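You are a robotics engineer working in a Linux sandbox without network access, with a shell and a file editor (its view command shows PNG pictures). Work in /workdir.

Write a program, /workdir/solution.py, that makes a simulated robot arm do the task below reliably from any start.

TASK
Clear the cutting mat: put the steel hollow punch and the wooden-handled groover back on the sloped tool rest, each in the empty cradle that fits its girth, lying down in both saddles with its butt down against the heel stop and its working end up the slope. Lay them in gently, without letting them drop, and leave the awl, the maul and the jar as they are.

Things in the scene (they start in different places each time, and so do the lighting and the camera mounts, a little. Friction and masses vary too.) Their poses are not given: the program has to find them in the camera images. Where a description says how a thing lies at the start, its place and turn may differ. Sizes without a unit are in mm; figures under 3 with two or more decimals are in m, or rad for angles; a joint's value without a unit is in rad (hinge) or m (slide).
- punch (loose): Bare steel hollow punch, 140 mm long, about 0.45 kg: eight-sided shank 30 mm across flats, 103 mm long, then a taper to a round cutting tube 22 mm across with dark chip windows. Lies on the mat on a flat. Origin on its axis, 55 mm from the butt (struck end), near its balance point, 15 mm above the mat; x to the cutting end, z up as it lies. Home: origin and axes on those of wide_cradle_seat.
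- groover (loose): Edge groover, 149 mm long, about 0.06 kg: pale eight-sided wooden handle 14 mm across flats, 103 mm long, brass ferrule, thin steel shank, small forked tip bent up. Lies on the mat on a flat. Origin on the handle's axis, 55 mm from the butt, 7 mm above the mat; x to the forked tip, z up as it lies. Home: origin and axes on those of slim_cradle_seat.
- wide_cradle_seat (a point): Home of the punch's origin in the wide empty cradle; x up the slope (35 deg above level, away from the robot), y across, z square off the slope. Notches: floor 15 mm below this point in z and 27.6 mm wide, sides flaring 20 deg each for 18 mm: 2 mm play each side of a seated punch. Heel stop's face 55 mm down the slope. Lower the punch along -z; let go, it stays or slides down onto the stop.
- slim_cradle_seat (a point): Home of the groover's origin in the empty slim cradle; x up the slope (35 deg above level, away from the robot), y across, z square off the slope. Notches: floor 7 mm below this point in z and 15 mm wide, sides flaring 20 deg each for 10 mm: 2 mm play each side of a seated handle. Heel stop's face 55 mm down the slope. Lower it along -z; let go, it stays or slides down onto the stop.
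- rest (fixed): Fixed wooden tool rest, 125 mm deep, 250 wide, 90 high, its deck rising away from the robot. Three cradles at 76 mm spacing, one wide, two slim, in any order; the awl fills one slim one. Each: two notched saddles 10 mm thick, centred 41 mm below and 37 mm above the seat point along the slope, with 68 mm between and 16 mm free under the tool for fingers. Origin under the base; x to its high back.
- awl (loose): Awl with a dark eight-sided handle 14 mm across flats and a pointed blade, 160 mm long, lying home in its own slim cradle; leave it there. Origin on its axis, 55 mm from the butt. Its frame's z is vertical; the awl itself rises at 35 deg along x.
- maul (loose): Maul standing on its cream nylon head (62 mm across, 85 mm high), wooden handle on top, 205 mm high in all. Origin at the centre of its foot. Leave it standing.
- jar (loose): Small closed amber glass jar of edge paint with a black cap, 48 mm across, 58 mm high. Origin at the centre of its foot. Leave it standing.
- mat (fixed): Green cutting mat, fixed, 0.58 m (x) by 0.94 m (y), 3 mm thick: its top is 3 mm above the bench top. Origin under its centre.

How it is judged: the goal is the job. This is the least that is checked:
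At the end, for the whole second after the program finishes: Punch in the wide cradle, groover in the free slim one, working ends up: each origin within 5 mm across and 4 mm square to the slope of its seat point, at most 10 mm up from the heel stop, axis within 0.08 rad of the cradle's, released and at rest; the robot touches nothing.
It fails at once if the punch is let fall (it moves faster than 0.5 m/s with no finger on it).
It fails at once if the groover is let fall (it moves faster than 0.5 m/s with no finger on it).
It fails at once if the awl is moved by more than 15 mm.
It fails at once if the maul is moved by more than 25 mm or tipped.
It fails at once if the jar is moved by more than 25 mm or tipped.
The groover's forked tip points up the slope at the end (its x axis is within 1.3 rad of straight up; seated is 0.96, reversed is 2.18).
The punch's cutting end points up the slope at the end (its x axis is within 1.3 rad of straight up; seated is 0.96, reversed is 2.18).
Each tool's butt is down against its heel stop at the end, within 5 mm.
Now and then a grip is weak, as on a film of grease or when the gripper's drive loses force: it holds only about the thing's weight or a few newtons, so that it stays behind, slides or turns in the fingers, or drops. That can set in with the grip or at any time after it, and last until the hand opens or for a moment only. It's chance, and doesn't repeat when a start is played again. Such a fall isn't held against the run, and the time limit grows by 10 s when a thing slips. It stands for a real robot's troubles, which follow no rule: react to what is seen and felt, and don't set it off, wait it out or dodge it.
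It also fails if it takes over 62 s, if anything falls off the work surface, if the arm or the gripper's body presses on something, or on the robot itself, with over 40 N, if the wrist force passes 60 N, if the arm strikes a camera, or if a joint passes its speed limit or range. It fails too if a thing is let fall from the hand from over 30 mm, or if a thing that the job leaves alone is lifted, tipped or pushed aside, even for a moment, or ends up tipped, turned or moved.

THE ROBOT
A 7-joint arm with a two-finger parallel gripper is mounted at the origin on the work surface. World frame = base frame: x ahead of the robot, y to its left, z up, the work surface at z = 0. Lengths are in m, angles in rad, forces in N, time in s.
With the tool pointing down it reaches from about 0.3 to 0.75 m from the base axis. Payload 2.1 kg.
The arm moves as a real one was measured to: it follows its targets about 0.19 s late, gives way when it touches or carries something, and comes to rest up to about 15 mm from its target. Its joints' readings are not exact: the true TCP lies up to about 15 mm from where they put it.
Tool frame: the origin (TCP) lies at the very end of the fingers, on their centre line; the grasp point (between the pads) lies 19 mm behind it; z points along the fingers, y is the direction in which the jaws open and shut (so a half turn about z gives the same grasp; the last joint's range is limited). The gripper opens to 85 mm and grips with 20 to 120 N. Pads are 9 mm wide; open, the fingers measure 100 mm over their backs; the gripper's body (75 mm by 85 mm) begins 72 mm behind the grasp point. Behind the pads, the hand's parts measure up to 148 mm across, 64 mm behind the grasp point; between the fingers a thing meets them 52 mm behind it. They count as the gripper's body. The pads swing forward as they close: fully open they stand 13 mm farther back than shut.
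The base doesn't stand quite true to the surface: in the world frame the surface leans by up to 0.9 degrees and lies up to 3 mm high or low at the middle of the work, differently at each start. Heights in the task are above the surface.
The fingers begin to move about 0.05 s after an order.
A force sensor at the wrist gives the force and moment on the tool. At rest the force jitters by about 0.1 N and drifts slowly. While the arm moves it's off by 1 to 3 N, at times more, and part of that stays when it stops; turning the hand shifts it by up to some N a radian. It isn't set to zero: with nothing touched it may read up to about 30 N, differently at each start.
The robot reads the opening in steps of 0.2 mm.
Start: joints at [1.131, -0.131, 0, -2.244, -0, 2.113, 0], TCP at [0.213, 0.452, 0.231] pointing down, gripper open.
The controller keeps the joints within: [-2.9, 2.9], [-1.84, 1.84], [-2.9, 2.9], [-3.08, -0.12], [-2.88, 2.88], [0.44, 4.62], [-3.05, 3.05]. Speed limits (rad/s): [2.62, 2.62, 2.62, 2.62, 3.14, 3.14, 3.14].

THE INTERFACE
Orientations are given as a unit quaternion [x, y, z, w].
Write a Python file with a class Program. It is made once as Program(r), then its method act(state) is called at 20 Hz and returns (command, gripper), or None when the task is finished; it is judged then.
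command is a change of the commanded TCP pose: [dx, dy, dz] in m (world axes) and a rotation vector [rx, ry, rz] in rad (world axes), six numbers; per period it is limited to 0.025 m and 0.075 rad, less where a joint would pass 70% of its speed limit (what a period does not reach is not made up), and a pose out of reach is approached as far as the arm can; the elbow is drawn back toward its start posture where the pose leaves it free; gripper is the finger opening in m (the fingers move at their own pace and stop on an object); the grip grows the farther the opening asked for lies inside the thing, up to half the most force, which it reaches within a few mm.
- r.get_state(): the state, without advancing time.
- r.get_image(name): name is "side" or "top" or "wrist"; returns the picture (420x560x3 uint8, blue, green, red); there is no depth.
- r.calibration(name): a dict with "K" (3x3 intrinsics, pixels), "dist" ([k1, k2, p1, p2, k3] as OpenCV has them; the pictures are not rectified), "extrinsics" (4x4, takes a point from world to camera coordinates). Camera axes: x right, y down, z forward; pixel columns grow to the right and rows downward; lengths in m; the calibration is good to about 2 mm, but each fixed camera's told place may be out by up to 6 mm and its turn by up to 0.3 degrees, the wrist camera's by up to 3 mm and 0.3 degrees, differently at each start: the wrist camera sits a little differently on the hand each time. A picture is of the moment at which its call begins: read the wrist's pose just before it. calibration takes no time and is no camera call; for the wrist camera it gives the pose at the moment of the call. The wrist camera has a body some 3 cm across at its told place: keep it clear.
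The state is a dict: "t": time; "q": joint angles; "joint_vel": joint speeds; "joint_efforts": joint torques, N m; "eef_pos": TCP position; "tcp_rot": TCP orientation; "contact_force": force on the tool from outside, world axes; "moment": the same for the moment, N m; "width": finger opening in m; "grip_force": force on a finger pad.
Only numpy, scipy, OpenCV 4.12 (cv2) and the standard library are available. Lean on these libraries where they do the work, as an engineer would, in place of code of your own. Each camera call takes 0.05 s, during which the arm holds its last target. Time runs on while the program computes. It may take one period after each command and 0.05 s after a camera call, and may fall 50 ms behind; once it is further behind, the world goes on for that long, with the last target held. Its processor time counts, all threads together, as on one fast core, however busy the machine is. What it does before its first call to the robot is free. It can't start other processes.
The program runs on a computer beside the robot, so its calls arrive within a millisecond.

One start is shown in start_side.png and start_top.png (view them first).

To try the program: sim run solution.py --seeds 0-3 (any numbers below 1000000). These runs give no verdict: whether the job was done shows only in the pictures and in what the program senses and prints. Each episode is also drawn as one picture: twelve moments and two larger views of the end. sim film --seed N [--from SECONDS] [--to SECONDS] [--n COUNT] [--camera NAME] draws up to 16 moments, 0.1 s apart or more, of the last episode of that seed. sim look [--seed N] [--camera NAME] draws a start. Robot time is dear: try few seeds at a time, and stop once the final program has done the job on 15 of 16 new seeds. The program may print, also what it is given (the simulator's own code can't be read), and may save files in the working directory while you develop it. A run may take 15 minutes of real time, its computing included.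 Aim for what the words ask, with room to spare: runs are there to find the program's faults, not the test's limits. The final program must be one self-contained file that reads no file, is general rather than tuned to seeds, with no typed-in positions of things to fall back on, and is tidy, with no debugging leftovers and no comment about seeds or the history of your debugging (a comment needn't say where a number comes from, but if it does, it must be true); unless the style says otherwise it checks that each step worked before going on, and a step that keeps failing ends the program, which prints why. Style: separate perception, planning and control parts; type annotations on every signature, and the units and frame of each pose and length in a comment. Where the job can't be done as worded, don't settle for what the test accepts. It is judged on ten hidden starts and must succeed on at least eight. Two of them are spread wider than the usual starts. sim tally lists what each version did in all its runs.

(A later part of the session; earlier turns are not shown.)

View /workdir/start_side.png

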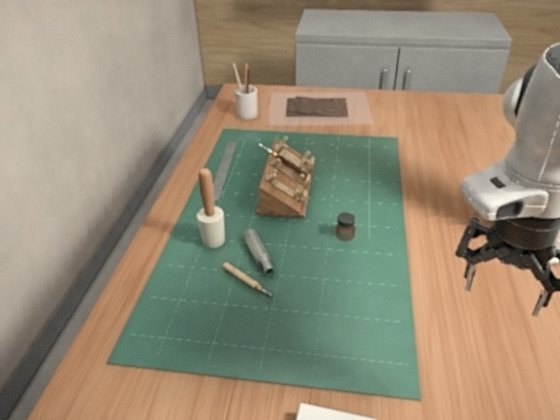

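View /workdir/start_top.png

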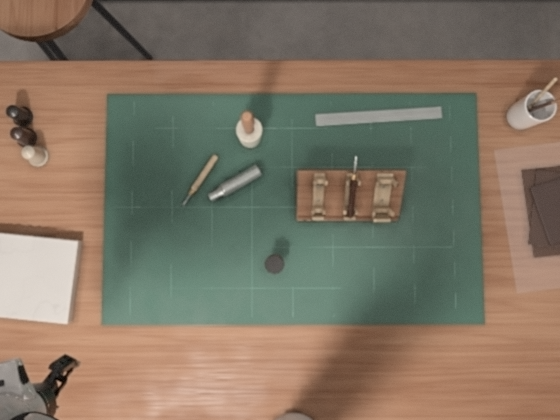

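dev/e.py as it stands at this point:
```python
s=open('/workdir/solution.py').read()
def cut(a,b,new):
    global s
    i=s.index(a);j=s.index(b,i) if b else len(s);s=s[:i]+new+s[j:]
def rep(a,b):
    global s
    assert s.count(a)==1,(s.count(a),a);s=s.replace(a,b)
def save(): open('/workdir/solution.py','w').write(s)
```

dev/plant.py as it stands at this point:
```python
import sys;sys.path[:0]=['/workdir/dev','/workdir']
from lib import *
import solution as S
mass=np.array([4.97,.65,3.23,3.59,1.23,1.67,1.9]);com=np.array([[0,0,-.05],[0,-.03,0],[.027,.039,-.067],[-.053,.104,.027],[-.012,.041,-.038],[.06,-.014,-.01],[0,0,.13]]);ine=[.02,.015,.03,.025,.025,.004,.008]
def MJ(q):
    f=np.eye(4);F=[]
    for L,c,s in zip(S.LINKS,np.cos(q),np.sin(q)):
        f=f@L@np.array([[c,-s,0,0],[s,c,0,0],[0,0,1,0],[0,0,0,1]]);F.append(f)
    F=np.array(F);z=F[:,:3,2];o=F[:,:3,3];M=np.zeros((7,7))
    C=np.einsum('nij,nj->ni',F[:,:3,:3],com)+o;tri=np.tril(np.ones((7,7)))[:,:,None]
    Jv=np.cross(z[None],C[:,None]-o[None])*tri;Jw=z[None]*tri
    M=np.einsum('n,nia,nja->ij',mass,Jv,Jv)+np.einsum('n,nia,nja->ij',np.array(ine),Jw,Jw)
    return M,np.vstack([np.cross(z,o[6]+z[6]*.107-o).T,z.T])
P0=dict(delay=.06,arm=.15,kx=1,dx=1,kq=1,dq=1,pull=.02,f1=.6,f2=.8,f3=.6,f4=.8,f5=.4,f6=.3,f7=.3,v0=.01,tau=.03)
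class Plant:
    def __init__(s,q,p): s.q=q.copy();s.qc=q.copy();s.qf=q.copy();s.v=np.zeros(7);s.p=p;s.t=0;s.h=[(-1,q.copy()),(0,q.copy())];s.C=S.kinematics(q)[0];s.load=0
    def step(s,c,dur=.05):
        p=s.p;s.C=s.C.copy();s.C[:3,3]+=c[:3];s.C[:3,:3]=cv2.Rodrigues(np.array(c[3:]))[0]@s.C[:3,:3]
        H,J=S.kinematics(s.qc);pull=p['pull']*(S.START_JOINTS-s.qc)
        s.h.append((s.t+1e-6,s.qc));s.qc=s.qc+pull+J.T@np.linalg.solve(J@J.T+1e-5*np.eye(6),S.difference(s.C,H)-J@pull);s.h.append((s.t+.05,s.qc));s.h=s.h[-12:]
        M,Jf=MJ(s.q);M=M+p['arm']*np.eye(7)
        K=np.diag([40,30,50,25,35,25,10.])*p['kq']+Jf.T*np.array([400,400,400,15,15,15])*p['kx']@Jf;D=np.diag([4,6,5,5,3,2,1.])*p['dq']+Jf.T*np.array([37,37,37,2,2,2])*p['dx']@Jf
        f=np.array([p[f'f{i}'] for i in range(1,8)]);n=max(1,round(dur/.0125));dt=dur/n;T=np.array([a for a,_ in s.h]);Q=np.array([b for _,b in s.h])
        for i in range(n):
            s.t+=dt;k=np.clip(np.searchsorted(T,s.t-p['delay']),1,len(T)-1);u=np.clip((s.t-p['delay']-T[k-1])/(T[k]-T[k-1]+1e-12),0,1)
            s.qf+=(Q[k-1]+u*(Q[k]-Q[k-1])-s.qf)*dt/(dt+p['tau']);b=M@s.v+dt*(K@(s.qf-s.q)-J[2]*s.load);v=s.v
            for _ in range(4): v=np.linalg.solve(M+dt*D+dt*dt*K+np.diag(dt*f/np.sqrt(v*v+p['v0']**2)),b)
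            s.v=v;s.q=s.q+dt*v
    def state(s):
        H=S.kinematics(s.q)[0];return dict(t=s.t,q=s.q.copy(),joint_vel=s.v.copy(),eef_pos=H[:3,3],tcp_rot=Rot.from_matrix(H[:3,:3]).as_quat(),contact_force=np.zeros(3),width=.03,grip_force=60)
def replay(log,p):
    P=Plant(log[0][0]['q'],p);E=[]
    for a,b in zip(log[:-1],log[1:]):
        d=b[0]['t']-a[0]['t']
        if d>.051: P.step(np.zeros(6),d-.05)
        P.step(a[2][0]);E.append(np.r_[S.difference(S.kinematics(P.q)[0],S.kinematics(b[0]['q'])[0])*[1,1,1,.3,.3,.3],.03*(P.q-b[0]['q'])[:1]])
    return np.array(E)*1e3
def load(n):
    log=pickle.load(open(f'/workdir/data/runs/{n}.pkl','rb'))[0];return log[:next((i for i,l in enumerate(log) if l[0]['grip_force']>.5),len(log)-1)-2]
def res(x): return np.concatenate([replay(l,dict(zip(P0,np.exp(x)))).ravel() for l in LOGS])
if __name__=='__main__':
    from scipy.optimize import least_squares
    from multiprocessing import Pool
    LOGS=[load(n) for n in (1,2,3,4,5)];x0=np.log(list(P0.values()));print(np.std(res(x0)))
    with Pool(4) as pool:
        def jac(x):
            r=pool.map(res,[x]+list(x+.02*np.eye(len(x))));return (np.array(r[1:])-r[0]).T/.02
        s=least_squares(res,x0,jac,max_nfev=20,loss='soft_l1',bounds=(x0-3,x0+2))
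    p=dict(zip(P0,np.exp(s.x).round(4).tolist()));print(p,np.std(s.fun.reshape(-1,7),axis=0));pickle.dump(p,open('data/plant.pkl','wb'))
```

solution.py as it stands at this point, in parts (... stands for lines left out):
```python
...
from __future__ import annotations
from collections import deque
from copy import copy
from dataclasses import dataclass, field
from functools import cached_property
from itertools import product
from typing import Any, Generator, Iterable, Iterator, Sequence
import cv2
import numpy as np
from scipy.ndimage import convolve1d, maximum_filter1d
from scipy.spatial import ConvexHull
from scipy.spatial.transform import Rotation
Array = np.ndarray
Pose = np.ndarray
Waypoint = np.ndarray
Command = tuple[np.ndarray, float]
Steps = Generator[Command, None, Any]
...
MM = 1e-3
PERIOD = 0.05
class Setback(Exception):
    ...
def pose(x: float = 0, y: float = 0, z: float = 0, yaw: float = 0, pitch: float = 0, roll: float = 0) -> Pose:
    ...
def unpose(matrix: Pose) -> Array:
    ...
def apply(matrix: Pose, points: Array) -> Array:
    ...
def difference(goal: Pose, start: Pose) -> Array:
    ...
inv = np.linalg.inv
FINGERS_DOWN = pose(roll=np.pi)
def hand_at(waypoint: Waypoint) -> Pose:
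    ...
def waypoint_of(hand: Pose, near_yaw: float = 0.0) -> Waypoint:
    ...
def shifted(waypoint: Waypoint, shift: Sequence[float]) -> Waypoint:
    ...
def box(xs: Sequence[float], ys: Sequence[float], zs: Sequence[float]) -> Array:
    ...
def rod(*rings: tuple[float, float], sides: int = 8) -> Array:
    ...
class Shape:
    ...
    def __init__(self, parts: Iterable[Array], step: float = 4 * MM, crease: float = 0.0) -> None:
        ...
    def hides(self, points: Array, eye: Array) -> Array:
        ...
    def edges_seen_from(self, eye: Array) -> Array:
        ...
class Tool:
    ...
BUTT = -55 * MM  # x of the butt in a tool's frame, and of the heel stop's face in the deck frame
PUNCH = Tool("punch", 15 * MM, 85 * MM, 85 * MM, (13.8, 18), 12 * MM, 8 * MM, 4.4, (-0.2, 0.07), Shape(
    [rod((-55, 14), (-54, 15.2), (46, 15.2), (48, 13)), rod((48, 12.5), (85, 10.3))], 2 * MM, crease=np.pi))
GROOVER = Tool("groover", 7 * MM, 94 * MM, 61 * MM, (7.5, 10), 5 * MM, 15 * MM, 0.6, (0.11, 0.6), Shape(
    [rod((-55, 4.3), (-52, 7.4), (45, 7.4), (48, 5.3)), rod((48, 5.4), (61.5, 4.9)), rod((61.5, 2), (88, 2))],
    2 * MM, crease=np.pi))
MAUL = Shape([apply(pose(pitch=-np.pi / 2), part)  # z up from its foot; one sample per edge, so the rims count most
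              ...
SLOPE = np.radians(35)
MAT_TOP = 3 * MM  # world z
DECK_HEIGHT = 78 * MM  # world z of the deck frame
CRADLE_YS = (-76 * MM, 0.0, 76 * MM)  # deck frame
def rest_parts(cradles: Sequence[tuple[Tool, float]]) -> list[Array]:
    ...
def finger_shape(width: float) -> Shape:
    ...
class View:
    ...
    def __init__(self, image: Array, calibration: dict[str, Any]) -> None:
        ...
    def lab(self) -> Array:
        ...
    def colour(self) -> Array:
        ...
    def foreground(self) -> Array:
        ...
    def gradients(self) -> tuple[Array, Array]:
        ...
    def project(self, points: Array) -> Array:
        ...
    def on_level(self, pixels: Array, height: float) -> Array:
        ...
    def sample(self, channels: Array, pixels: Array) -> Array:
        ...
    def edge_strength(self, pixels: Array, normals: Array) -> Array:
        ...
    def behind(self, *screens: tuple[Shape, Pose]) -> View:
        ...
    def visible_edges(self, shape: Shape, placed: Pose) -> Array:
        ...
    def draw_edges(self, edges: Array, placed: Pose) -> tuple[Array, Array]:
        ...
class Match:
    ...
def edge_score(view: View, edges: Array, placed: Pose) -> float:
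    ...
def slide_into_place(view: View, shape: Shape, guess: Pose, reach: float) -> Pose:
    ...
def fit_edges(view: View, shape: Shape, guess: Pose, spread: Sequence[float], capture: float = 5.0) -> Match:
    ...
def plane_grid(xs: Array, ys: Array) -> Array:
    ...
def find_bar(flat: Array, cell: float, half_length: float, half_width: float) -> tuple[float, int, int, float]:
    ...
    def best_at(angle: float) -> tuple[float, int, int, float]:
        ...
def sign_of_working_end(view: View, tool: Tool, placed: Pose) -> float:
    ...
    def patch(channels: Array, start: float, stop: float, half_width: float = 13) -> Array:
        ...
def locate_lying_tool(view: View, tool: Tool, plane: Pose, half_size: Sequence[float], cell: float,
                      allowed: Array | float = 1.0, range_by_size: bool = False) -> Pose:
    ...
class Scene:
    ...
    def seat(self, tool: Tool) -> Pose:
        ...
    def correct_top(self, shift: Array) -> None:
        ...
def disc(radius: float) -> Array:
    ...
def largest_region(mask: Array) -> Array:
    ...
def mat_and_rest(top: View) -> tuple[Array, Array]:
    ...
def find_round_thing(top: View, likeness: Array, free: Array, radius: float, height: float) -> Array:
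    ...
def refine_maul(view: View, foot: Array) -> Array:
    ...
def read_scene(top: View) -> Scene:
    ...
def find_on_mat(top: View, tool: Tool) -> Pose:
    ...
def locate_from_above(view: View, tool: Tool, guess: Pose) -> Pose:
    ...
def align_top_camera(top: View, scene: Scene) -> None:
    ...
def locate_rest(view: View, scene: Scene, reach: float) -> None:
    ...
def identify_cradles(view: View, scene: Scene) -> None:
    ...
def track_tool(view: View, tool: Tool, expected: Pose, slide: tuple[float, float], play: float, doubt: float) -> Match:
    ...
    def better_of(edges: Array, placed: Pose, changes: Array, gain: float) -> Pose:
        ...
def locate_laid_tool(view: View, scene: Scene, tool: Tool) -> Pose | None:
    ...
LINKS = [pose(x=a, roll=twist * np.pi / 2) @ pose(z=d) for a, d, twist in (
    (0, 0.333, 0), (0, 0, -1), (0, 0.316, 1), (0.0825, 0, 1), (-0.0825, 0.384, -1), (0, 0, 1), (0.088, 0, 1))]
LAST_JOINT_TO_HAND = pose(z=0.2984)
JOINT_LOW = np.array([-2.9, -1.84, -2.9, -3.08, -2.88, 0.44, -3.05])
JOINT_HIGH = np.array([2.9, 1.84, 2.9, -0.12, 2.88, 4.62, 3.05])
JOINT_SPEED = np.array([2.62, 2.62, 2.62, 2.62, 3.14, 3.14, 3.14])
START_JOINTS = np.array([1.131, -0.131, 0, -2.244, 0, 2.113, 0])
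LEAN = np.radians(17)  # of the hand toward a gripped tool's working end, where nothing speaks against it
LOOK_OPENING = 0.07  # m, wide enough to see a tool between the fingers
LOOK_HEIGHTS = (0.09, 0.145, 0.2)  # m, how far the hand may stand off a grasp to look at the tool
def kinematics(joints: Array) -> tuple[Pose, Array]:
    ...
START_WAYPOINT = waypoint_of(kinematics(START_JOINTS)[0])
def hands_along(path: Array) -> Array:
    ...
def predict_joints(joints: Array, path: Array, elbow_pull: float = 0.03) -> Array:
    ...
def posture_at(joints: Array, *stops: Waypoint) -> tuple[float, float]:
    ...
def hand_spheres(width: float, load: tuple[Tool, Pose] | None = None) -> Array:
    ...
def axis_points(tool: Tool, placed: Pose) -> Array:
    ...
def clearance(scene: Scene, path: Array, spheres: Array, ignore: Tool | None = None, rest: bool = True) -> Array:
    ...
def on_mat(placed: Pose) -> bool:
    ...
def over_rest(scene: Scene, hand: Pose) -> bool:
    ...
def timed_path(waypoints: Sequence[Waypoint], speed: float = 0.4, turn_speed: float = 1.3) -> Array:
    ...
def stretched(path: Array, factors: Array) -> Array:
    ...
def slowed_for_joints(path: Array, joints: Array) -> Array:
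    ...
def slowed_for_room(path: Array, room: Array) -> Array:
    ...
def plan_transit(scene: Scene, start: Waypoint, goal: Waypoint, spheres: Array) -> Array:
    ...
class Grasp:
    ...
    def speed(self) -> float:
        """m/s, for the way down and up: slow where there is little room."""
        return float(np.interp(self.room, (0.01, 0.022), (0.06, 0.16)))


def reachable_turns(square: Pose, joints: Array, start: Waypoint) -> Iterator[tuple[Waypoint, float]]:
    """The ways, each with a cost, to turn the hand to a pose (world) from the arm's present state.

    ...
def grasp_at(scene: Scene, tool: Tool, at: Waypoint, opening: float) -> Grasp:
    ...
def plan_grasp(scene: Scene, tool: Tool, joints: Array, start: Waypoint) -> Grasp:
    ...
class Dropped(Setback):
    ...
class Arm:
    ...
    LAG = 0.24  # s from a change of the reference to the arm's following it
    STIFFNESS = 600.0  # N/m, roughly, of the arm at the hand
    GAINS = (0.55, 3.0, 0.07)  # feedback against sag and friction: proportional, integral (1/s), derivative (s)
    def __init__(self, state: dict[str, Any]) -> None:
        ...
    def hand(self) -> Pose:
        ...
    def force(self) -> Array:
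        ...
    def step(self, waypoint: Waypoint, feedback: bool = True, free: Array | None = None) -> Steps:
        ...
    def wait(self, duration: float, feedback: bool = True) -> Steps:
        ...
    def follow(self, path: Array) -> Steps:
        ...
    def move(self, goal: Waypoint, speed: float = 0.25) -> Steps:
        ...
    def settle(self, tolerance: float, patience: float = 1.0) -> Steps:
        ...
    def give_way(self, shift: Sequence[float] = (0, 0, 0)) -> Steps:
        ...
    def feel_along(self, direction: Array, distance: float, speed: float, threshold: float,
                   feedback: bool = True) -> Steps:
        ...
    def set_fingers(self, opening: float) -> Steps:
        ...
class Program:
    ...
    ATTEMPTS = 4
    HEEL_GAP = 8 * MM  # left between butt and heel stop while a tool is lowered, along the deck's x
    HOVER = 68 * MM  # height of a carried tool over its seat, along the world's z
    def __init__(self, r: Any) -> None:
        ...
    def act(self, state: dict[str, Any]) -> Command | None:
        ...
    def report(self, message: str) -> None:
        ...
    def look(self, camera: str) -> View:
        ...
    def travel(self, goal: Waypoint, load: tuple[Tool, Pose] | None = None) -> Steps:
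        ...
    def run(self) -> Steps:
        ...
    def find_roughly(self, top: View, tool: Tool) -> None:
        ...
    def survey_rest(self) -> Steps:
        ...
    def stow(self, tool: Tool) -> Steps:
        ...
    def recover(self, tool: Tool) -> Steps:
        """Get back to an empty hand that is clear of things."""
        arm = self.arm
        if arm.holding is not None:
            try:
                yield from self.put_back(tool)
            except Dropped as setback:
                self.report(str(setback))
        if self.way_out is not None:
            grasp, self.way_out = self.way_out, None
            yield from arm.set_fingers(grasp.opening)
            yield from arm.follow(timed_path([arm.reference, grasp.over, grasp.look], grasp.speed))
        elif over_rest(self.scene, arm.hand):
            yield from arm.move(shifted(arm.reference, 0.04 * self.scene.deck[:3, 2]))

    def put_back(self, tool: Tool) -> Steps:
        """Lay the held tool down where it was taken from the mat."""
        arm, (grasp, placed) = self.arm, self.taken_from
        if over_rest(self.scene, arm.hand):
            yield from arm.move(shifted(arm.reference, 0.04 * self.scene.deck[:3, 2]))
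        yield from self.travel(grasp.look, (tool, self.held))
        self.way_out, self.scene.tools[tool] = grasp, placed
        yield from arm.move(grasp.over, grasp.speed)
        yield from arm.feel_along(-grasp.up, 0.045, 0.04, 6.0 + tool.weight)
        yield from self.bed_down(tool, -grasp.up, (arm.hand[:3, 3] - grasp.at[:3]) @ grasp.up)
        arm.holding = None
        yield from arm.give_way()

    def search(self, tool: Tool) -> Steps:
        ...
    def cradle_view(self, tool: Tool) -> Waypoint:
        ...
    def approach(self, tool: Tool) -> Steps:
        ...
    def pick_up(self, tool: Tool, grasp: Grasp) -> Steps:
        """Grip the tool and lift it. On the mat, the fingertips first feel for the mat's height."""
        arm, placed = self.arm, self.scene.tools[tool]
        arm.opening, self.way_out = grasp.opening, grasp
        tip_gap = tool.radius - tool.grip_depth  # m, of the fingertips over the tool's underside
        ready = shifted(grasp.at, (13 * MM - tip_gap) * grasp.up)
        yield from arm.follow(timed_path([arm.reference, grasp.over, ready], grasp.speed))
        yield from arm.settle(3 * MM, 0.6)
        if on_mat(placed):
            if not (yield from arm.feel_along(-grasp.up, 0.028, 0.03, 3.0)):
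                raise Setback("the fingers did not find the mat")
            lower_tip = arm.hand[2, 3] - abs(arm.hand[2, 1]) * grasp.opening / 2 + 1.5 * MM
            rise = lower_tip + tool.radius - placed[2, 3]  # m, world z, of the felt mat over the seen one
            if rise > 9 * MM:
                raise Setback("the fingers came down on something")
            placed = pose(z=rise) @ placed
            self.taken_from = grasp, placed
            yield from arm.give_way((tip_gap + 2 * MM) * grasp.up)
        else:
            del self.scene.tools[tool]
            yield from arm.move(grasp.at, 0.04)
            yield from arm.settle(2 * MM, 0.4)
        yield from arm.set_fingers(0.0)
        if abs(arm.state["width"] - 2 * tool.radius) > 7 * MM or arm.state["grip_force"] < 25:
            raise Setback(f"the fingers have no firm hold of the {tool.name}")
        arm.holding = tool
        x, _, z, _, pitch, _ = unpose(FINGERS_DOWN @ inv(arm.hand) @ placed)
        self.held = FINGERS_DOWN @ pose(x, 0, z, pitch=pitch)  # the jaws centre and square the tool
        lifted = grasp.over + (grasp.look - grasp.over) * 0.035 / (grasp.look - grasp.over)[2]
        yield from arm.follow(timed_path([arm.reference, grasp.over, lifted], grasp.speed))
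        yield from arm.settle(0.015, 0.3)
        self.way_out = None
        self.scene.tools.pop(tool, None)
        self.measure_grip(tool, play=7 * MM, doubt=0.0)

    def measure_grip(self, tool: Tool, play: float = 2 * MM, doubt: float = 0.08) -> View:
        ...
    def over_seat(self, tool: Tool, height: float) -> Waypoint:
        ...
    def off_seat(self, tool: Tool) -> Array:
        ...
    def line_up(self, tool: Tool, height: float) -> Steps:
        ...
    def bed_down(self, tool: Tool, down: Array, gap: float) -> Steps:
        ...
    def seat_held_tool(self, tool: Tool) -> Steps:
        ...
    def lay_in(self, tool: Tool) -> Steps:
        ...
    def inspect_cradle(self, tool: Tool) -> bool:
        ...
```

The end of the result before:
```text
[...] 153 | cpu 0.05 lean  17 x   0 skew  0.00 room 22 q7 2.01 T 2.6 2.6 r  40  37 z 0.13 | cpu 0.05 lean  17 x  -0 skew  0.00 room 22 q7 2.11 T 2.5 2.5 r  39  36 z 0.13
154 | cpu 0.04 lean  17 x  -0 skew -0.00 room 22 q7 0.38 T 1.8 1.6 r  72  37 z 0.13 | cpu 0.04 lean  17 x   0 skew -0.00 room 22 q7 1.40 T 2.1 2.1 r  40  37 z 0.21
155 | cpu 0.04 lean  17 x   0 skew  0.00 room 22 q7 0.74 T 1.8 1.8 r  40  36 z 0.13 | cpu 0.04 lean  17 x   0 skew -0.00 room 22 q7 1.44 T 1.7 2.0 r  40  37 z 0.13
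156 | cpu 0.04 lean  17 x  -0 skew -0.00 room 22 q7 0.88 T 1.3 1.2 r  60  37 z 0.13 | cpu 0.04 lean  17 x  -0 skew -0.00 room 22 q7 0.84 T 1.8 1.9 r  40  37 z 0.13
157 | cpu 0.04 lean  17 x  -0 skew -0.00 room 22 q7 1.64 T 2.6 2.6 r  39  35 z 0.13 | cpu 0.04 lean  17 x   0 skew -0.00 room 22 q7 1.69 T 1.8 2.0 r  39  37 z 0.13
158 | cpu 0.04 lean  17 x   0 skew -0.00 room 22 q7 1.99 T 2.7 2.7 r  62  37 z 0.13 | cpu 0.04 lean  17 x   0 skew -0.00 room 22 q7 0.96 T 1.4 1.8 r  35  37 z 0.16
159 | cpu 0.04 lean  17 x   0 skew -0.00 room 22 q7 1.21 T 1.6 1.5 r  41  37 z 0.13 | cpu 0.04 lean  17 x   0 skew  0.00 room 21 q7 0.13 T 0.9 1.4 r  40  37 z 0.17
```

```bash
cd /workdir && cat > dev/faultA.py <<'EOF'
import sys;sys.path[:0]=['/workdir','/workdir/dev']
import numpy as np, solution as S, dbg2
class Program(dbg2.Program):
    """punch stays behind at the first lift; groover is declared turned in the fingers over the rest"""
    t0=None;n=0
    def measure_grip(s,tool,**k):
        if tool is S.GROOVER:
            s.n+=1
            if s.n==2: raise S.Setback('INJECTED turned')
        return super().measure_grip(tool,**k)
    def act(s,st):
        if s.arm.holding is S.PUNCH and s.t0 is None: s.t0=st['t'];s.report('INJECTED stays behind')
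        weak=s.t0 is not None and st['t']<s.t0+0.8
        o=super().act(st)
        if weak and o is not None: o=(o[0],0.034)
        return o
EOF
cat > dev/faultB.py <<'EOF'
import sys;sys.path[:0]=['/workdir','/workdir/dev']
import numpy as np, solution as S, dbg2
class Program(dbg2.Program):
    """punch is declared unseated once (regrasp in the cradle); groover is lost just over its seat"""
    done=False;t0=None
    def inspect_cradle(s,tool):
        ok=super().inspect_cradle(tool)
        if tool is S.PUNCH and ok and not s.done:
            s.done=True;s.scene.seated.remove(tool);s.scene.tools[tool]=s.scene.seat(tool);s.report('INJECTED not seated');return False
        return ok
    def act(s,st):
        o=super().act(st)
        if s.arm.holding is S.GROOVER and s.t0 is None and hasattr(s,'held') and S.over_rest(s.scene,s.arm.hand) and s.off_seat(S.GROOVER)[2]<0.005:
            s.t0=st['t'];s.report('INJECTED lost')
        if s.t0 is not None and s.arm.holding is S.GROOVER and st['t']<s.t0+0.35:
            o=(o[0],0.02)
            if st['t']>s.t0+0.25: s.arm.state=dict(st,width=0.0);s.fake=True
        return o
    def bed_down(s,tool,down,gap):
        if tool is S.GROOVER and not hasattr(s,'x'):
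            s.x=1;s.arm.holding=None;yield from s.arm.set_fingers(0.03);raise S.Dropped('INJECTED dropped')
        yield from super().bed_down(tool,down,gap)
EOF
sim run dev/faultA.py --seeds 5; sim run dev/faultB.py --seeds 6
```

```text
seed 5: ran (58.93 s, 1.08 s of it while the program computed)
  peaks (forces smoothed over 0.04 s; joint_speed as a share of its limit): {'wrist_N': 12.06, 'joint_speed': 0.54}
  printed:
      9.0 s: INJECTED stays behind
     10.0 s: the punch slipped out of the fingers
     26.9 s: the punch is seated, -0.7 mm from the stop and -2.6 mm off centre
     36.7 s: INJECTED turned
     57.5 s: the groover is seated, -0.7 mm from the stop and -2.1 mm off centre
     57.5 s: both tools are in their cradles
    saved 13
seed 5 drawn, picture: /workdir/pics/film_17_5.png
1 run
seed 6: ran (57.6 s, 1.0 s of it while the program computed)
  peaks (forces smoothed over 0.04 s; joint_speed as a share of its limit): {'wrist_N': 15.65, 'joint_speed': 0.52}
  printed:
     10.3 s: the punch slipped out of the fingers
     27.7 s: the punch is seated, 0.2 mm from the stop and -2.5 mm off centre
     27.7 s: INJECTED not seated
     27.7 s: the punch is not seated
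     40.7 s: the punch is seated, 0.2 mm from the stop and -2.5 mm off centre
     53.7 s: INJECTED lost
     54.5 s: INJECTED dropped
     56.2 s: the groover is seated, -0.0 mm from the stop and 1.4 mm off centre
     56.2 s: both tools are in their cradles
    saved 14
seed 6 drawn, picture: /workdir/pics/film_18_6.png
1 run
```

View /workdir/pics/film_18_6.png

```bash
cd /workdir && cat > dev/tr.py <<'EOF'
import sys,pickle;sys.path[:0]=['.','dev']
import numpy as np, solution as S
np.set_printoptions(precision=1,suppress=True,linewidth=170)
log=pickle.load(open(f'data/runs/{sys.argv[1]}.pkl','rb'))[0]
a,b=float(sys.argv[2]),float(sys.argv[3]);k=int(sys.argv[4]) if len(sys.argv)>4 else 1
for st,ref,o in log[::k]:
    if a<=st['t']<=b and o is not None: print(f"{st['t']:.2f}",np.array(st['eef_pos'])*1e3,ref[:3]*1e3,np.array(st['contact_force']),f"w {st['width']*1e3:.1f} g {st['grip_force']:.0f} cmd {o[1]*1e3:.0f}")
EOF
python3 dev/tr.py 14 8.3 17 2; sim tally
```

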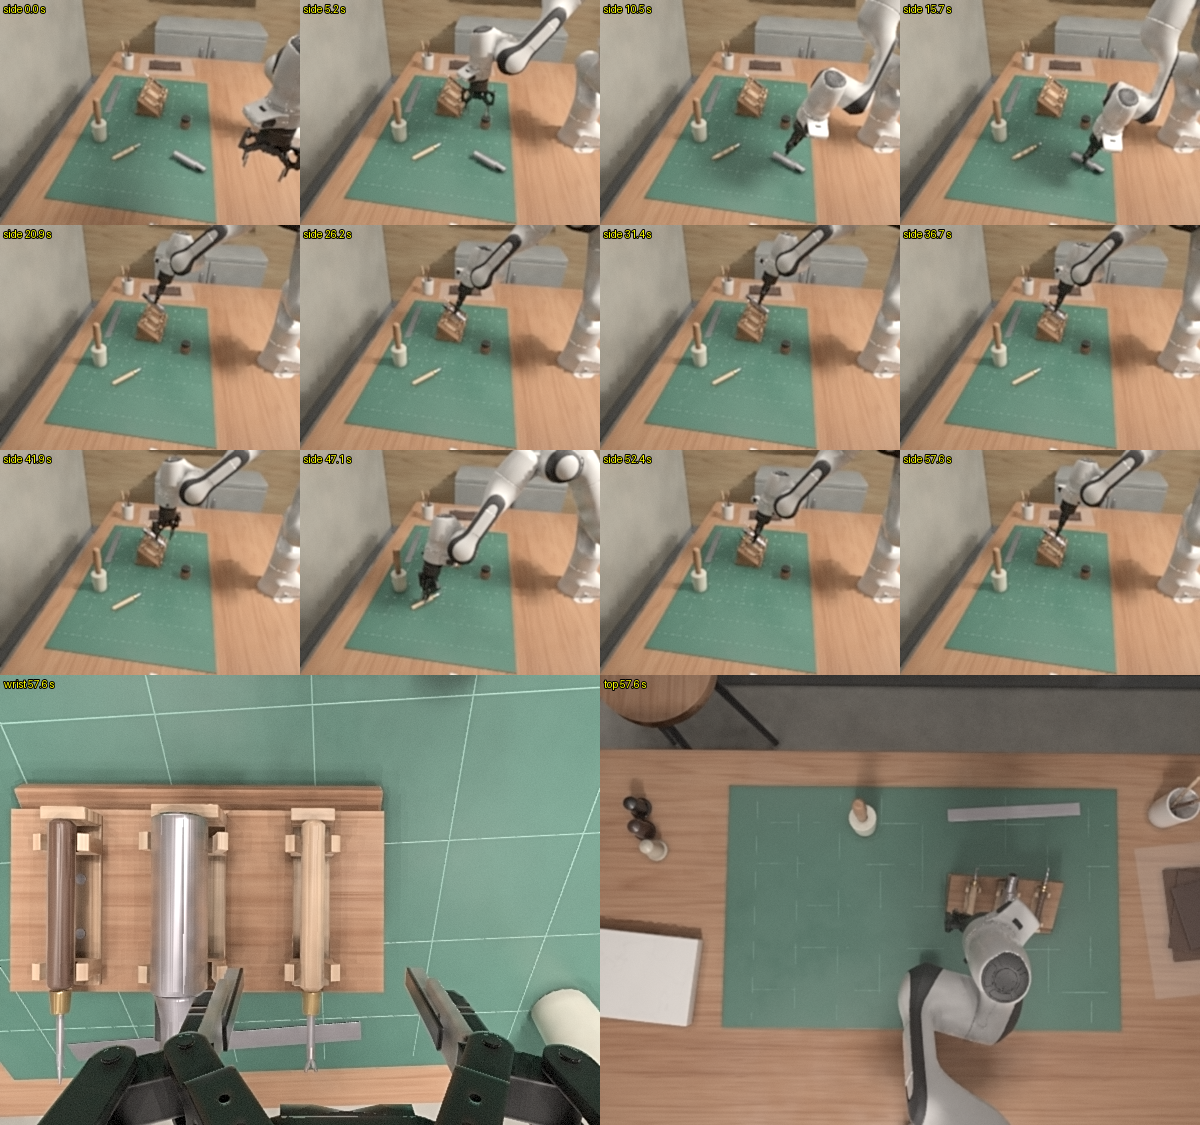

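```text
8.38 [392.2 221.1  26.2] [393.3 222.4  19.7] [-4.3  8.3  1.2] w 53.9 g 0 cmd 54
8.48 [392.9 221.2  25. ] [393.3 222.4  16.7] [-4.   8.6  1.4] w 53.9 g 0 cmd 54
8.58 [392.8 221.4  22.7] [393.3 222.4  13.7] [-4.   8.7  1.4] w 53.9 g 0 cmd 54
8.68 [392.5 221.7  19.8] [393.3 222.4  10.7] [-4.2  8.6  1.5] w 53.9 g 0 cmd 54
8.78 [392.7 221.6  16.8] [393.3 222.4   7.7] [-3.8  8.6  1.5] w 53.9 g 0 cmd 54
8.88 [393.  221.6  13.7] [393.3 222.4   4.7] [-4.3  8.5  1.2] w 53.9 g 0 cmd 54
8.98 [393.1 221.9  10.6] [393.3 222.4   1.7] [-3.8  8.7  1.3] w 53.9 g 0 cmd 54
9.08 [393.4 222.2   8.5] [393.3 222.4  -1.3] [-11.9   5.6  14.4] w 53.9 g 7 cmd 54
9.18 [393.4 222.3   8.5] [393.3 222.3   6.7] [-11.7   4.5  14.2] w 53.9 g 7 cmd 54
9.28 [393.4 222.4   8.6] [393.4 222.3  13.5] [-11.2   4.5  12.1] w 53.9 g 6 cmd 54
9.38 [393.5 222.4   8.8] [393.4 222.3  13.5] [-9.9  4.8  7.6] w 53.9 g 3 cmd 0
9.48 [395.2 225.1  11.1] [393.4 222.3  13.5] [-4.4  8.4  2.6] w 40.5 g 1 cmd 0
9.58 [396.4 225.4  12.5] [393.4 222.3  13.5] [-5.6  7.4 -0.5] w 27.3 g 62 cmd 0
9.68 [396.4 225.3  12.5] [393.4 222.3  14.1] [-5.2  8.   2.4] w 27.3 g 63 cmd 0
9.78 [396.4 225.3  12.5] [393.4 222.3  18.9] [-4.6  8.6  3. ] w 27.3 g 63 cmd 0
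9.88 [396.4 225.3  12.5] [393.3 222.3  30.1] [-3.4  8.6  1. ] w 27.3 g 62 cmd 0
9.98 [396.4 225.5  12.9] [392.5 222.7  45.3] [-4.5  8.  -2.7] w 28.1 g 43 cmd 0
10.08 [397.2 225.5  16.1] [389.4 224.5  60.3] [-4.6  8.3 -1.9] w 28.1 g 40 cmd 0
10.18 [399.3 225.7  25.7] [383.7 227.5  74.2] [-3.7  7.1 -2. ] w 28.1 g 30 cmd 0
10.28 [400.7 228.1  40.9] [380.7 229.1  80.1] [-3.4  8.   0.5] w 15.9 g 0 cmd 54
10.38 [399.3 232.5  58.9] [380.7 229.1  80.1] [-4.4  8.2  0.5] w 9.6 g 0 cmd 54
10.48 [396.  236.9  73.7] [380.7 229.1  80.1] [-4.2 10.1  1.9] w 24.6 g 0 cmd 54
10.58 [392.7 237.7  80.8] [380.7 229.1  80.1] [-4.3  8.4  2. ] w 39.6 g 0 cmd 54
10.68 [390.2 236.1  81.9] [380.7 229.1  80.1] [-4.1  8.   0.8] w 53.4 g 0 cmd 54
10.78 [388.4 234.8  80.7] [380.7 229.1  80.1] [-4.1  8.1  0.9] w 53.9 g 0 cmd 54
10.88 [387.4 234.2  79.9] [381.7 228.6  78.3] [-4.1  8.5  1. ] w 53.9 g 0 cmd 54
10.98 [386.7 233.9  79.4] [385.  226.8  71.8] [-4.2  8.6  1. ] w 53.9 g 0 cmd 54
11.08 [385.5 233.   78.4] [388.2 225.1  65.7] [-4.   8.7  1.3] w 53.9 g 0 cmd 54
11.18 [384.1 230.6  76.6] [386.8 225.8  68.3] [-3.5  8.4  1. ] w 53.9 g 0 cmd 54
11.28 [383.7 227.   73.6] [380.9 229.   79.7] [-4.3  8.3  1.5] w 53.9 g 0 cmd 54
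11.38 [383.5 224.3  70.7] [374.2 232.7  92.7] [-3.9  8.3  0.3] w 53.9 g 0 cmd 54
11.48 [383.5 225.   71.4] [369.6 235.2 101.8] [-4.   8.1  0.9] w 53.9 g 0 cmd 54
11.58 [383.1 229.6  76.4] [367.7 236.2 105.4] [-3.4  7.6  0.7] w 53.9 g 0 cmd 54
11.68 [381.3 234.6  84.6] [367.6 236.3 105.7] [-3.1  8.6  0.7] w 53.9 g 0 cmd 70
11.78 [379.8 238.3  92.8] [367.6 236.3 105.7] [-3.8  8.8  2. ] w 59.9 g 0 cmd 70
11.88 [378.2 239.2  97.6] [367.6 236.3 105.7] [-4.2  8.6  1.8] w 69.9 g 0 cmd 70
11.98 [375.9 237.6  98.8] [367.6 236.3 105.7] [-4.3  8.1  1.4] w 70.0 g 0 cmd 70
12.08 [374.2 236.3  98.7] [367.6 236.3 105.7] [-4.3  8.3  0.9] w 70.0 g 0 cmd 70
12.18 [372.8 236.4  99.6] [367.6 236.3 105.7] [-3.8  8.5  0.7] w 70.0 g 0 cmd 70
12.28 [371.6 237.  101.4] [367.6 236.3 105.7] [-3.9  8.2  0.7] w 70.0 g 0 cmd 70
12.38 [370.6 237.1 103.2] [367.6 236.3 105.7] [-3.9  8.3  1.2] w 70.0 g 0 cmd 70
12.48 [369.7 236.5 104.2] [367.6 236.3 105.7] [-3.9  8.6  1.1] w 70.0 g 0 cmd 54
12.73 [368.2 236.1 104.7] [368.6 235.9 103.9] [-4.   8.3  0.7] w 64.1 g 0 cmd 54
12.83 [368.1 236.2 104.8] [372.5 234.7  97. ] [-3.9  8.5  0.8] w 54.1 g 0 cmd 54
12.93 [367.9 236.  104.6] [379.2 232.5  85.1] [-3.7  8.5  1.1] w 53.9 g 0 cmd 54
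13.03 [367.2 234.8 103.1] [386.8 230.1  71.3] [-4.4  8.5  0.8] w 53.9 g 0 cmd 54
13.13 [368.7 232.2  98. ] [392.7 228.2  57. ] [-3.2  9.5  1.9] w 53.9 g 0 cmd 54
13.23 [372.9 228.2  88.1] [395.6 227.3  42.3] [-3.5  8.5  1.4] w 53.9 g 0 cmd 54
13.33 [377.4 223.2  74.4] [396.2 227.1  30.9] [-3.5  6.9  0.5] w 53.9 g 0 cmd 54
13.43 [380.8 219.8  59.3] [396.2 227.1  25.8] [-4.7  8.2  0.5] w 53.9 g 0 cmd 54
13.53 [382.  218.7  45.1] [396.2 227.1  25. ] [-4.3  9.  -0.4] w 53.9 g 0 cmd 54
13.63 [381.9 219.   34.6] [396.2 227.1  25. ] [-3.6  9.1  0. ] w 53.9 g 0 cmd 54
13.73 [383.1 220.5  29.7] [396.2 227.1  25. ] [-5.1  9.2  2.7] w 53.9 g 1 cmd 54
13.83 [386.7 222.6  29.8] [396.2 227.1  25. ] [-4.   8.4  1.4] w 53.9 g 0 cmd 54
13.93 [390.  222.4  30.1] [396.2 227.1  25. ] [-4.   8.3  0.6] w 53.9 g 0 cmd 54
14.03 [391.8 222.7  29.1] [396.2 227.1  25. ] [-3.9  8.1  1. ] w 53.9 g 0 cmd 54
14.13 [392.7 223.9  27.5] [396.2 227.1  25. ] [-4.4  8.4  1.2] w 53.9 g 0 cmd 54
14.23 [393.4 224.9  26.3] [396.2 227.1  25. ] [-4.2  8.5  0.8] w 53.9 g 0 cmd 54
14.33 [394.3 225.9  25.8] [396.2 227.1  25. ] [-4.3  8.7  1. ] w 53.9 g 0 cmd 54
14.43 [395.4 226.4  25.7] [396.2 227.1  22. ] [-4.1  8.8  0.9] w 53.9 g 0 cmd 54
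14.53 [395.8 226.3  25.3] [396.2 227.1  19. ] [-4.2  8.3  1.3] w 53.9 g 0 cmd 54
14.63 [395.9 226.5  24.1] [396.2 227.1  16. ] [-4.   8.6  1. ] w 53.9 g 0 cmd 54
14.73 [395.7 226.7  21.8] [396.2 227.1  13. ] [-4.1  8.5  1.4] w 53.9 g 0 cmd 54
14.83 [395.6 226.7  18.9] [396.2 227.1  10. ] [-4.1  8.3  1.1] w 53.9 g 0 cmd 54
14.93 [395.8 226.8  15.8] [396.2 227.1   7. ] [-4.2  8.6  1. ] w 53.9 g 0 cmd 54
15.03 [396.  226.8  12.6] [396.2 227.1   4. ] [-4.1  8.2  1.6] w 53.9 g 0 cmd 54
15.13 [396.  226.9   9.5] [396.2 227.1   1. ] [-3.8  9.   1. ] w 53.9 g 0 cmd 54
15.23 [396.3 227.2   8.7] [396.2 227.1   4. ] [-10.7   4.5  13.2] w 53.9 g 6 cmd 54
15.33 [396.3 227.2   8.7] [396.3 227.1  10.5] [-11.    4.5  12.8] w 53.9 g 6 cmd 54
15.43 [396.4 227.3   8.8] [396.3 227.1  13.7] [-10.4   5.1   9.6] w 53.9 g 4 cmd 0
15.53 [397.1 228.6   9.9] [396.3 227.1  13.7] [-5.2  9.1  4.2] w 48.1 g 2 cmd 0
15.63 [398.9 229.9  11.8] [396.3 227.1  13.7] [-5.7  6.   6.8] w 33.1 g 4 cmd 0
15.73 [399.4 230.1  12.5] [396.3 227.1  13.7] [-5.9  7.9  2. ] w 27.3 g 62 cmd 0
15.83 [399.5 230.   12.5] [396.3 227.1  15.8] [-5.7  7.7  2.7] w 27.3 g 63 cmd 0
15.93 [399.4 230.   12.5] [396.3 227.1  23.8] [-5.2  7.8  2.5] w 27.3 g 63 cmd 0
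16.03 [399.4 230.1  12.6] [396.  227.2  37.6] [-3.2  7.8 -0.7] w 27.3 g 62 cmd 0
16.13 [399.4 229.9  13.5] [394.1 228.3  53. ] [-4.6  8.5 -4.6] w 27.3 g 60 cmd 0
16.23 [399.9 229.4  18. ] [389.3 230.8  67.6] [-3.9  7.7 -5.4] w 27.3 g 60 cmd 0
16.33 [400.6 230.7  28.5] [383.4 234.1  80. ] [-3.6  7.7 -6.5] w 27.3 g 60 cmd 0
16.43 [399.7 234.1  43.3] [379.5 236.2  87.5] [-2.9  8.7 -5.2] w 27.3 g 60 cmd 0
16.53 [395.9 238.4  58.8] [378.3 236.8  89.9] [-4.   8.2 -3.4] w 27.3 g 60 cmd 0
16.63 [390.7 242.   71.4] [378.2 236.9  90. ] [-3.7  7.9 -3.5] w 27.3 g 60 cmd 0
16.73 [386.4 243.1  78.9] [378.2 236.9  90. ] [-4.   8.9 -3.9] w 27.3 g 60 cmd 0
16.83 [383.4 241.5  81.6] [378.2 236.9  90. ] [-4.1  8.7 -4.1] w 27.3 g 60 cmd 0
16.93 [381.4 239.6  82.1] [378.2 236.9  90. ] [-4.2  8.4 -4.2] w 27.3 g 60 cmd 0
version 1, dev/probe0.py: 1 runs, on seeds 0; peak wrist force 0 N, highest fall 0 mm, largest shift of a thing to be left alone 0 mm
version 2, dev/probe1.py: 1 runs, on seeds 0; peak wrist force 2 N, highest fall 0 mm, largest shift of a thing to be left alone 0 mm
version 3, dev/dbg.py: 10 runs, on seeds 0-4,110,133,138; peak wrist force 18 N, highest fall 7 mm, largest shift of a thing to be left alone 6 mm
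version 4, dev/dbg2.py: 4 runs, on seeds 110,138-139,152; peak wrist force 13 N, highest fall 0 mm, largest shift of a thing to be left alone 0 mm
version 5, dev/faultA.py: 1 runs, on seeds 5; peak wrist force 12 N, highest fall 0 mm, largest shift of a thing to be left alone 0 mm
version 6, dev/faultB.py: 1 runs, on seeds 6; peak wrist force 16 N, highest fall 1 mm, largest shift of a thing to be left alone 0 mm
The program as it stands hasn't run.
```

```bash
cd /workdir && cat > dev/ed.py <<'EOF'
from e import *
rep('''        ready = shifted(grasp.at, (13 * MM - tip_gap) * grasp.up)
''','''        height = 2 * tool.radius + 4 * MM  # of the fingertips over the mat while the hand steadies itself
        ready = shifted(grasp.at, (height - tip_gap) * grasp.up)
''')
rep("arm.feel_along(-grasp.up, 0.028, 0.03, 3.0)","arm.feel_along(-grasp.up, height + 15 * MM, 0.03, 3.0)")
rep('''            yield from arm.follow(timed_path([arm.reference, grasp.over, grasp.look], grasp.speed))
        elif''','''            via = [grasp.over] if (grasp.over - arm.reference)[:3] @ grasp.up > 0 else []
            yield from arm.follow(timed_path([arm.reference, *via, grasp.look], grasp.speed))
        elif''')
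save()
EOF
python3 dev/ed.py; python3 dev/tr.py 13 36 50 6
```

View /workdir/pics/film_17_5.png

```text
36.00 [ 576.9 -229.5  157.4] [ 595.5 -229.6  153.4] [ 1.5 -9.5 -2. ] w 9.8 g 61 cmd 0
36.30 [ 586.  -226.6  155.8] [ 595.5 -229.6  153.4] [ 1.9 -7.3 -2. ] w 9.8 g 61 cmd 0
36.60 [ 590.9 -229.9  154. ] [ 595.5 -229.6  153.4] [ 1.5 -8.6 -2. ] w 9.8 g 61 cmd 0
36.90 [ 594.6 -228.4  153.6] [ 586.8 -228.6  165.7] [ 1.5 -7.9 -2.5] w 10.3 g 54 cmd 0
37.20 [ 595.2 -233.2  165.6] [ 572.6 -227.1  186. ] [ 1.7 -7.9 -2.3] w 9.2 g 64 cmd 0
37.50 [ 587.4 -230.3  185.6] [ 562.3 -198.8  181.2] [ 1.9 -9.1 -0.9] w 9.2 g 64 cmd 0
37.80 [ 569.3 -191.2  169.4] [ 536.8 -128.5  169.3] [ 1.  -8.7 -2. ] w 9.2 g 64 cmd 0
38.10 [ 543.7 -106.4  157. ] [503.5 -36.8 153.7] [ 1.5 -8.1 -2.1] w 9.2 g 64 cmd 0
38.40 [507.2 -12.9 142.8] [466.3  65.6 136.3] [ 3.2 -8.5 -3.1] w 9.2 g 64 cmd 0
38.70 [467.9  90.1 125.2] [429.1 168.  118.9] [ 2.7 -9.7 -2.5] w 9.2 g 64 cmd 0
39.00 [429.4 195.3 109.1] [396.7 257.3 103.7] [ 2.5 -8.6 -2.2] w 9.2 g 64 cmd 0
39.30 [394.7 268.7  94.6] [393.3 268.6 100.1] [ 0.4 -6.9 -2.2] w 9.2 g 64 cmd 0
39.60 [395.6 268.7  92.9] [398.7 286.7  67.8] [ 2.4 -8.8 -1.4] w 9.2 g 64 cmd 0
39.90 [391.6 283.3  68.9] [401.3 295.5  51.9] [ 1.3 -8.3 -2. ] w 9.2 g 64 cmd 0
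40.20 [393.9 290.2  50. ] [401.3 295.5  39.9] [ 1.9 -8.5 -2.1] w 9.2 g 64 cmd 0
40.50 [397.5 293.2  41.1] [401.3 295.5  27.9] [ 1.9 -8.5 -1.7] w 9.2 g 64 cmd 0
40.80 [400.7 293.7  29. ] [401.3 295.5  15.9] [ 1.8 -8.7 -1.8] w 9.2 g 64 cmd 0
41.10 [400.8 295.8  16.7] [401.3 295.5  11.9] [ 1.2 -8.3 -1.3] w 9.2 g 65 cmd 0
41.40 [403.  297.9  14.5] [402.4 297.5  14.1] [ 1.6 -8.5 -1.2] w 12.5 g 18 cmd 12
41.70 [405.1 299.3  15.9] [402.4 297.5  14.1] [ 1.5 -8.7 -1.6] w 37.8 g 0 cmd 38
42.00 [405.3 299.5  16.1] [401.9 296.6  30.5] [ 1.6 -8.7 -1.6] w 38.0 g 0 cmd 38
42.30 [409.1 299.7  29.7] [397.6 282.9  74.4] [ 1.  -8.1 -3.1] w 38.0 g 0 cmd 38
42.60 [413.  288.2  76.2] [393.  267.8 101.5] [ 1.6 -7.4 -1.5] w 38.0 g 0 cmd 38
42.90 [405.8 273.9 101.7] [392.9 267.5 102.3] [ 1.9 -8.6 -0.9] w 59.0 g 0 cmd 70
43.20 [397.8 270.6  99.5] [392.9 267.5 102.5] [ 1.6 -8.3 -2. ] w 70.0 g 0 cmd 70
43.50 [394.9 268.5 102.2] [392.9 267.5 102.5] [ 1.9 -8.3 -1.5] w 70.0 g 0 cmd 38
43.93 [393.1 268.  102. ] [397.8 279.9  82.6] [ 1.9 -8.8 -1.3] w 38.2 g 0 cmd 38
44.23 [389.6 277.3  84.5] [405.  298.2  40.9] [ 1.2 -8.9 -0.8] w 38.0 g 0 cmd 38
44.53 [392.5 290.7  41.4] [405.3 299.   22.8] [ 1.5 -8.  -2. ] w 38.0 g 0 cmd 38
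44.83 [396.7 294.6  23.5] [405.3 299.   22.8] [ 1.9 -8.7 -2. ] w 38.0 g 0 cmd 38
45.13 [402.1 297.4  25.4] [405.3 299.   22.8] [ 1.6 -8.5 -1.4] w 38.0 g 0 cmd 38
45.43 [404.4 298.9  23.1] [405.3 299.   16.8] [ 1.9 -8.3 -1.6] w 38.0 g 0 cmd 38
45.73 [404.6 298.6  17.2] [405.3 299.    7.8] [ 1.8 -9.1 -1. ] w 38.0 g 0 cmd 38
46.03 [405.3 299.1   9. ] [405.3 299.    4.8] [ -4.7 -13.9   9.7] w 38.0 g 5 cmd 38
46.33 [407.1 298.8  10.1] [405.4 299.1  13.1] [  3.3 -10.6   0. ] w 32.0 g 1 cmd 0
46.63 [409.6 300.2  11.8] [405.4 299.1  13.7] [ 1.7 -8.6 -2.4] w 9.8 g 61 cmd 0
46.93 [409.9 301.3  12.6] [404.9 297.7  44.8] [ 1.6 -8.5 -3. ] w 9.8 g 61 cmd 0
47.23 [416.2 301.4  43.4] [400.  281.9  82.5] [ 1.7 -7.7 -3.5] w 9.8 g 61 cmd 0
47.53 [413.3 287.   82.2] [399.3 279.4  86.8] [ 1.3 -8.8 -1.3] w 9.8 g 61 cmd 0
47.83 [404.3 282.8  84.2] [399.3 279.4  86.8] [ 1.3 -8.2 -2.4] w 9.8 g 61 cmd 0
48.18 [401.9 280.   86. ] [407.8 257.4  89.6] [ 1.3 -8.5 -2.2] w 9.8 g 61 cmd 0
48.48 [407.1 242.   88. ] [446.2 157.4 102.6] [-1.3 -6.7 -3.9] w 9.8 g 61 cmd 0
48.78 [450.3 133.5 108.2] [486.4  52.8 116.2] [ 1.8 -9.5 -2.9] w 9.8 g 61 cmd 0
49.08 [488.6  30.1 125.3] [526.5 -51.6 129.8] [ 1.9 -5.8 -0.6] w 9.8 g 61 cmd 0
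49.38 [523.7 -70.2 138.5] [ 559.9 -138.6  141.1] [ 2.3 -8.5 -1.2] w 9.8 g 61 cmd 0
49.68 [ 551.8 -154.7  148.9] [ 585.6 -205.6  149.8] [ 1.8 -6.7 -2.8] w 9.8 g 61 cmd 0
49.98 [ 572.  -216.   156.3] [ 594.7 -229.3  152.9] [ 2.5 -8.3 -0.9] w 9.8 g 61 cmd 0
```

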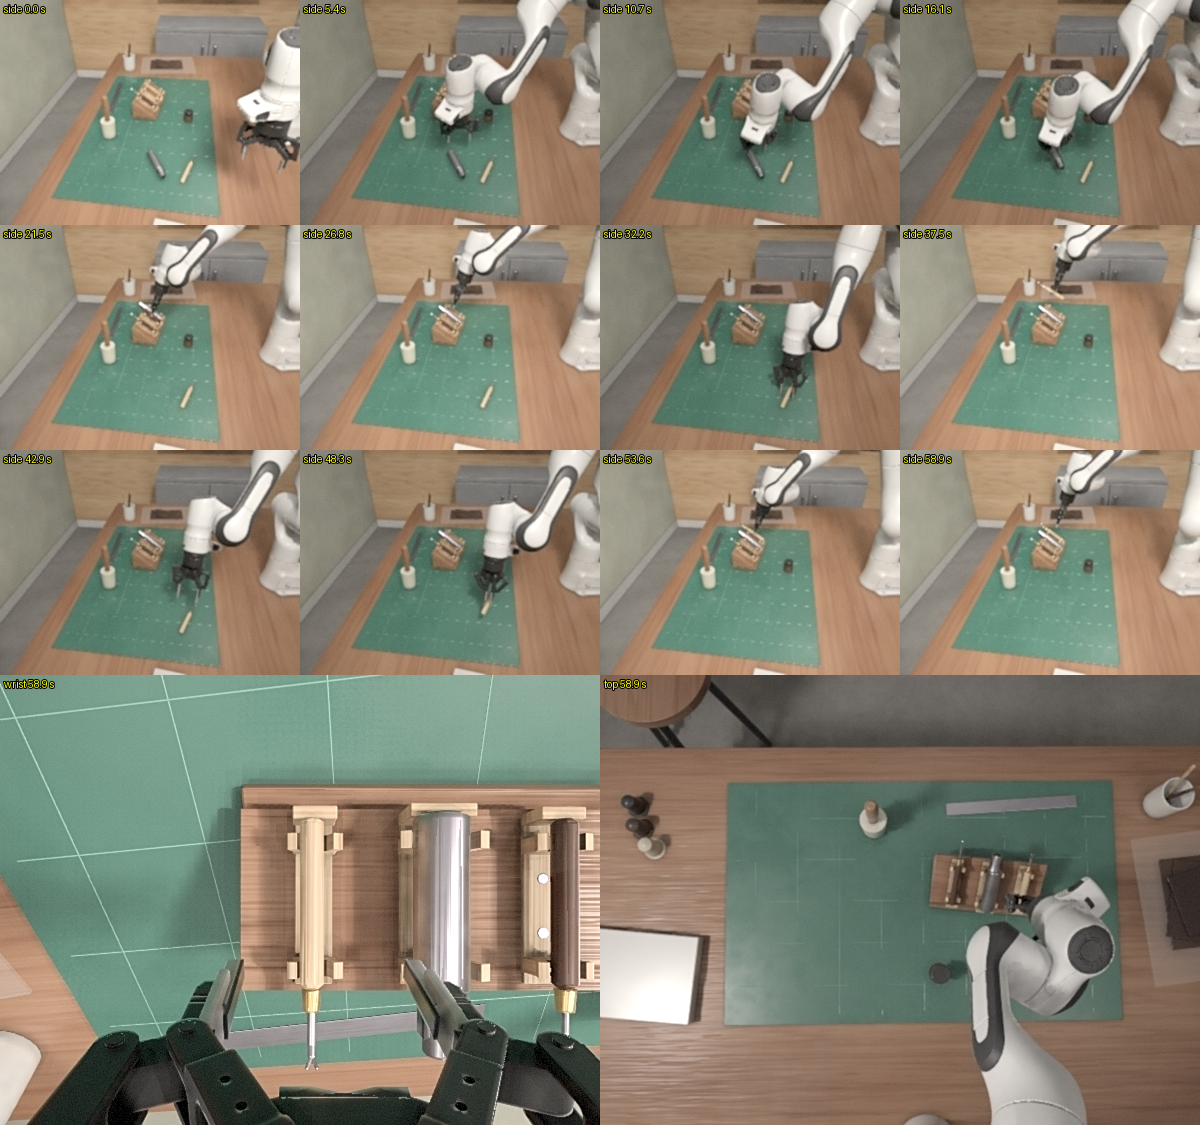

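```bash
cd /workdir && cat > dev/ed.py <<'EOF'
from e import *
rep('''        yield from arm.feel_along(-grasp.up, 0.045, 0.04, 6.0 + tool.weight)
        yield from self.bed_down(tool, -grasp.up, (arm.hand[:3, 3] - grasp.at[:3]) @ grasp.up)
''','''        yield from arm.settle(0.01, 0.3)
        yield from arm.feel_along(-grasp.up, grasp.height_of(arm.hand) + 10 * MM, 0.04, 6.0 + tool.weight)
        yield from self.bed_down(tool, -grasp.up, grasp.height_of(arm.hand))
''')
rep('''        return float(np.interp(self.room, (0.01, 0.022), (0.06, 0.16)))
''','''        return float(np.interp(self.room, (0.01, 0.022), (0.06, 0.16)))

    def height_of(self, hand: Pose) -> float:
        """How far (m, along up) a hand pose in the world is from where the fingers close."""
        return float((hand[:3, 3] - self.at[:3]) @ self.up)
''')
save()
EOF
python3 dev/ed.py; sim run solution.py --seeds 200-203
```

```text
seed 200: ran (41.62 s, 0.92 s of it while the program computed)
  peaks (forces smoothed over 0.04 s; joint_speed as a share of its limit): {'wrist_N': 12.46, 'joint_speed': 0.7}
  printed:
     22.1 s: the punch is seated, -0.7 mm from the stop and -2.0 mm off centre
     40.3 s: the groover is seated, 0.0 mm from the stop and -2.5 mm off centre
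     40.3 s: both tools are in their cradles
seed 201: ran (36.63 s, 0.88 s of it while the program computed)
  peaks (forces smoothed over 0.04 s; joint_speed as a share of its limit): {'wrist_N': 12.49, 'joint_speed': 0.54}
  printed:
     20.1 s: the punch is seated, 0.5 mm from the stop and -1.7 mm off centre
     35.3 s: the groover is seated, -0.2 mm from the stop and -3.0 mm off centre
     35.3 s: both tools are in their cradles
seed 202: ran (39.84 s, 1.14 s of it while the program computed)
  peaks (forces smoothed over 0.04 s; joint_speed as a share of its limit): {'wrist_N': 16.59, 'joint_speed': 0.51}
  printed:
     23.2 s: the punch is seated, -0.5 mm from the stop and -2.6 mm off centre
     38.5 s: the groover is seated, -0.5 mm from the stop and -2.1 mm off centre
     38.5 s: both tools are in their cradles
seed 203: ran (39.58 s, 0.88 s of it while the program computed)
  peaks (forces smoothed over 0.04 s; joint_speed as a share of its limit): {'wrist_N': 12.95, 'joint_speed': 0.41}
  printed:
     22.4 s: the punch is seated, 0.2 mm from the stop and 0.1 mm off centre
     38.2 s: the groover is seated, 0.2 mm from the stop and -3.1 mm off centre
     38.2 s: both tools are in their cradles
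seed 200 drawn, picture: /workdir/pics/film_22_200.png
seed 201 drawn, picture: /workdir/pics/film_22_201.png
seed 202 drawn, picture: /workdir/pics/film_22_202.png
seed 203 drawn, picture: /workdir/pics/film_22_203.png
4 run
```

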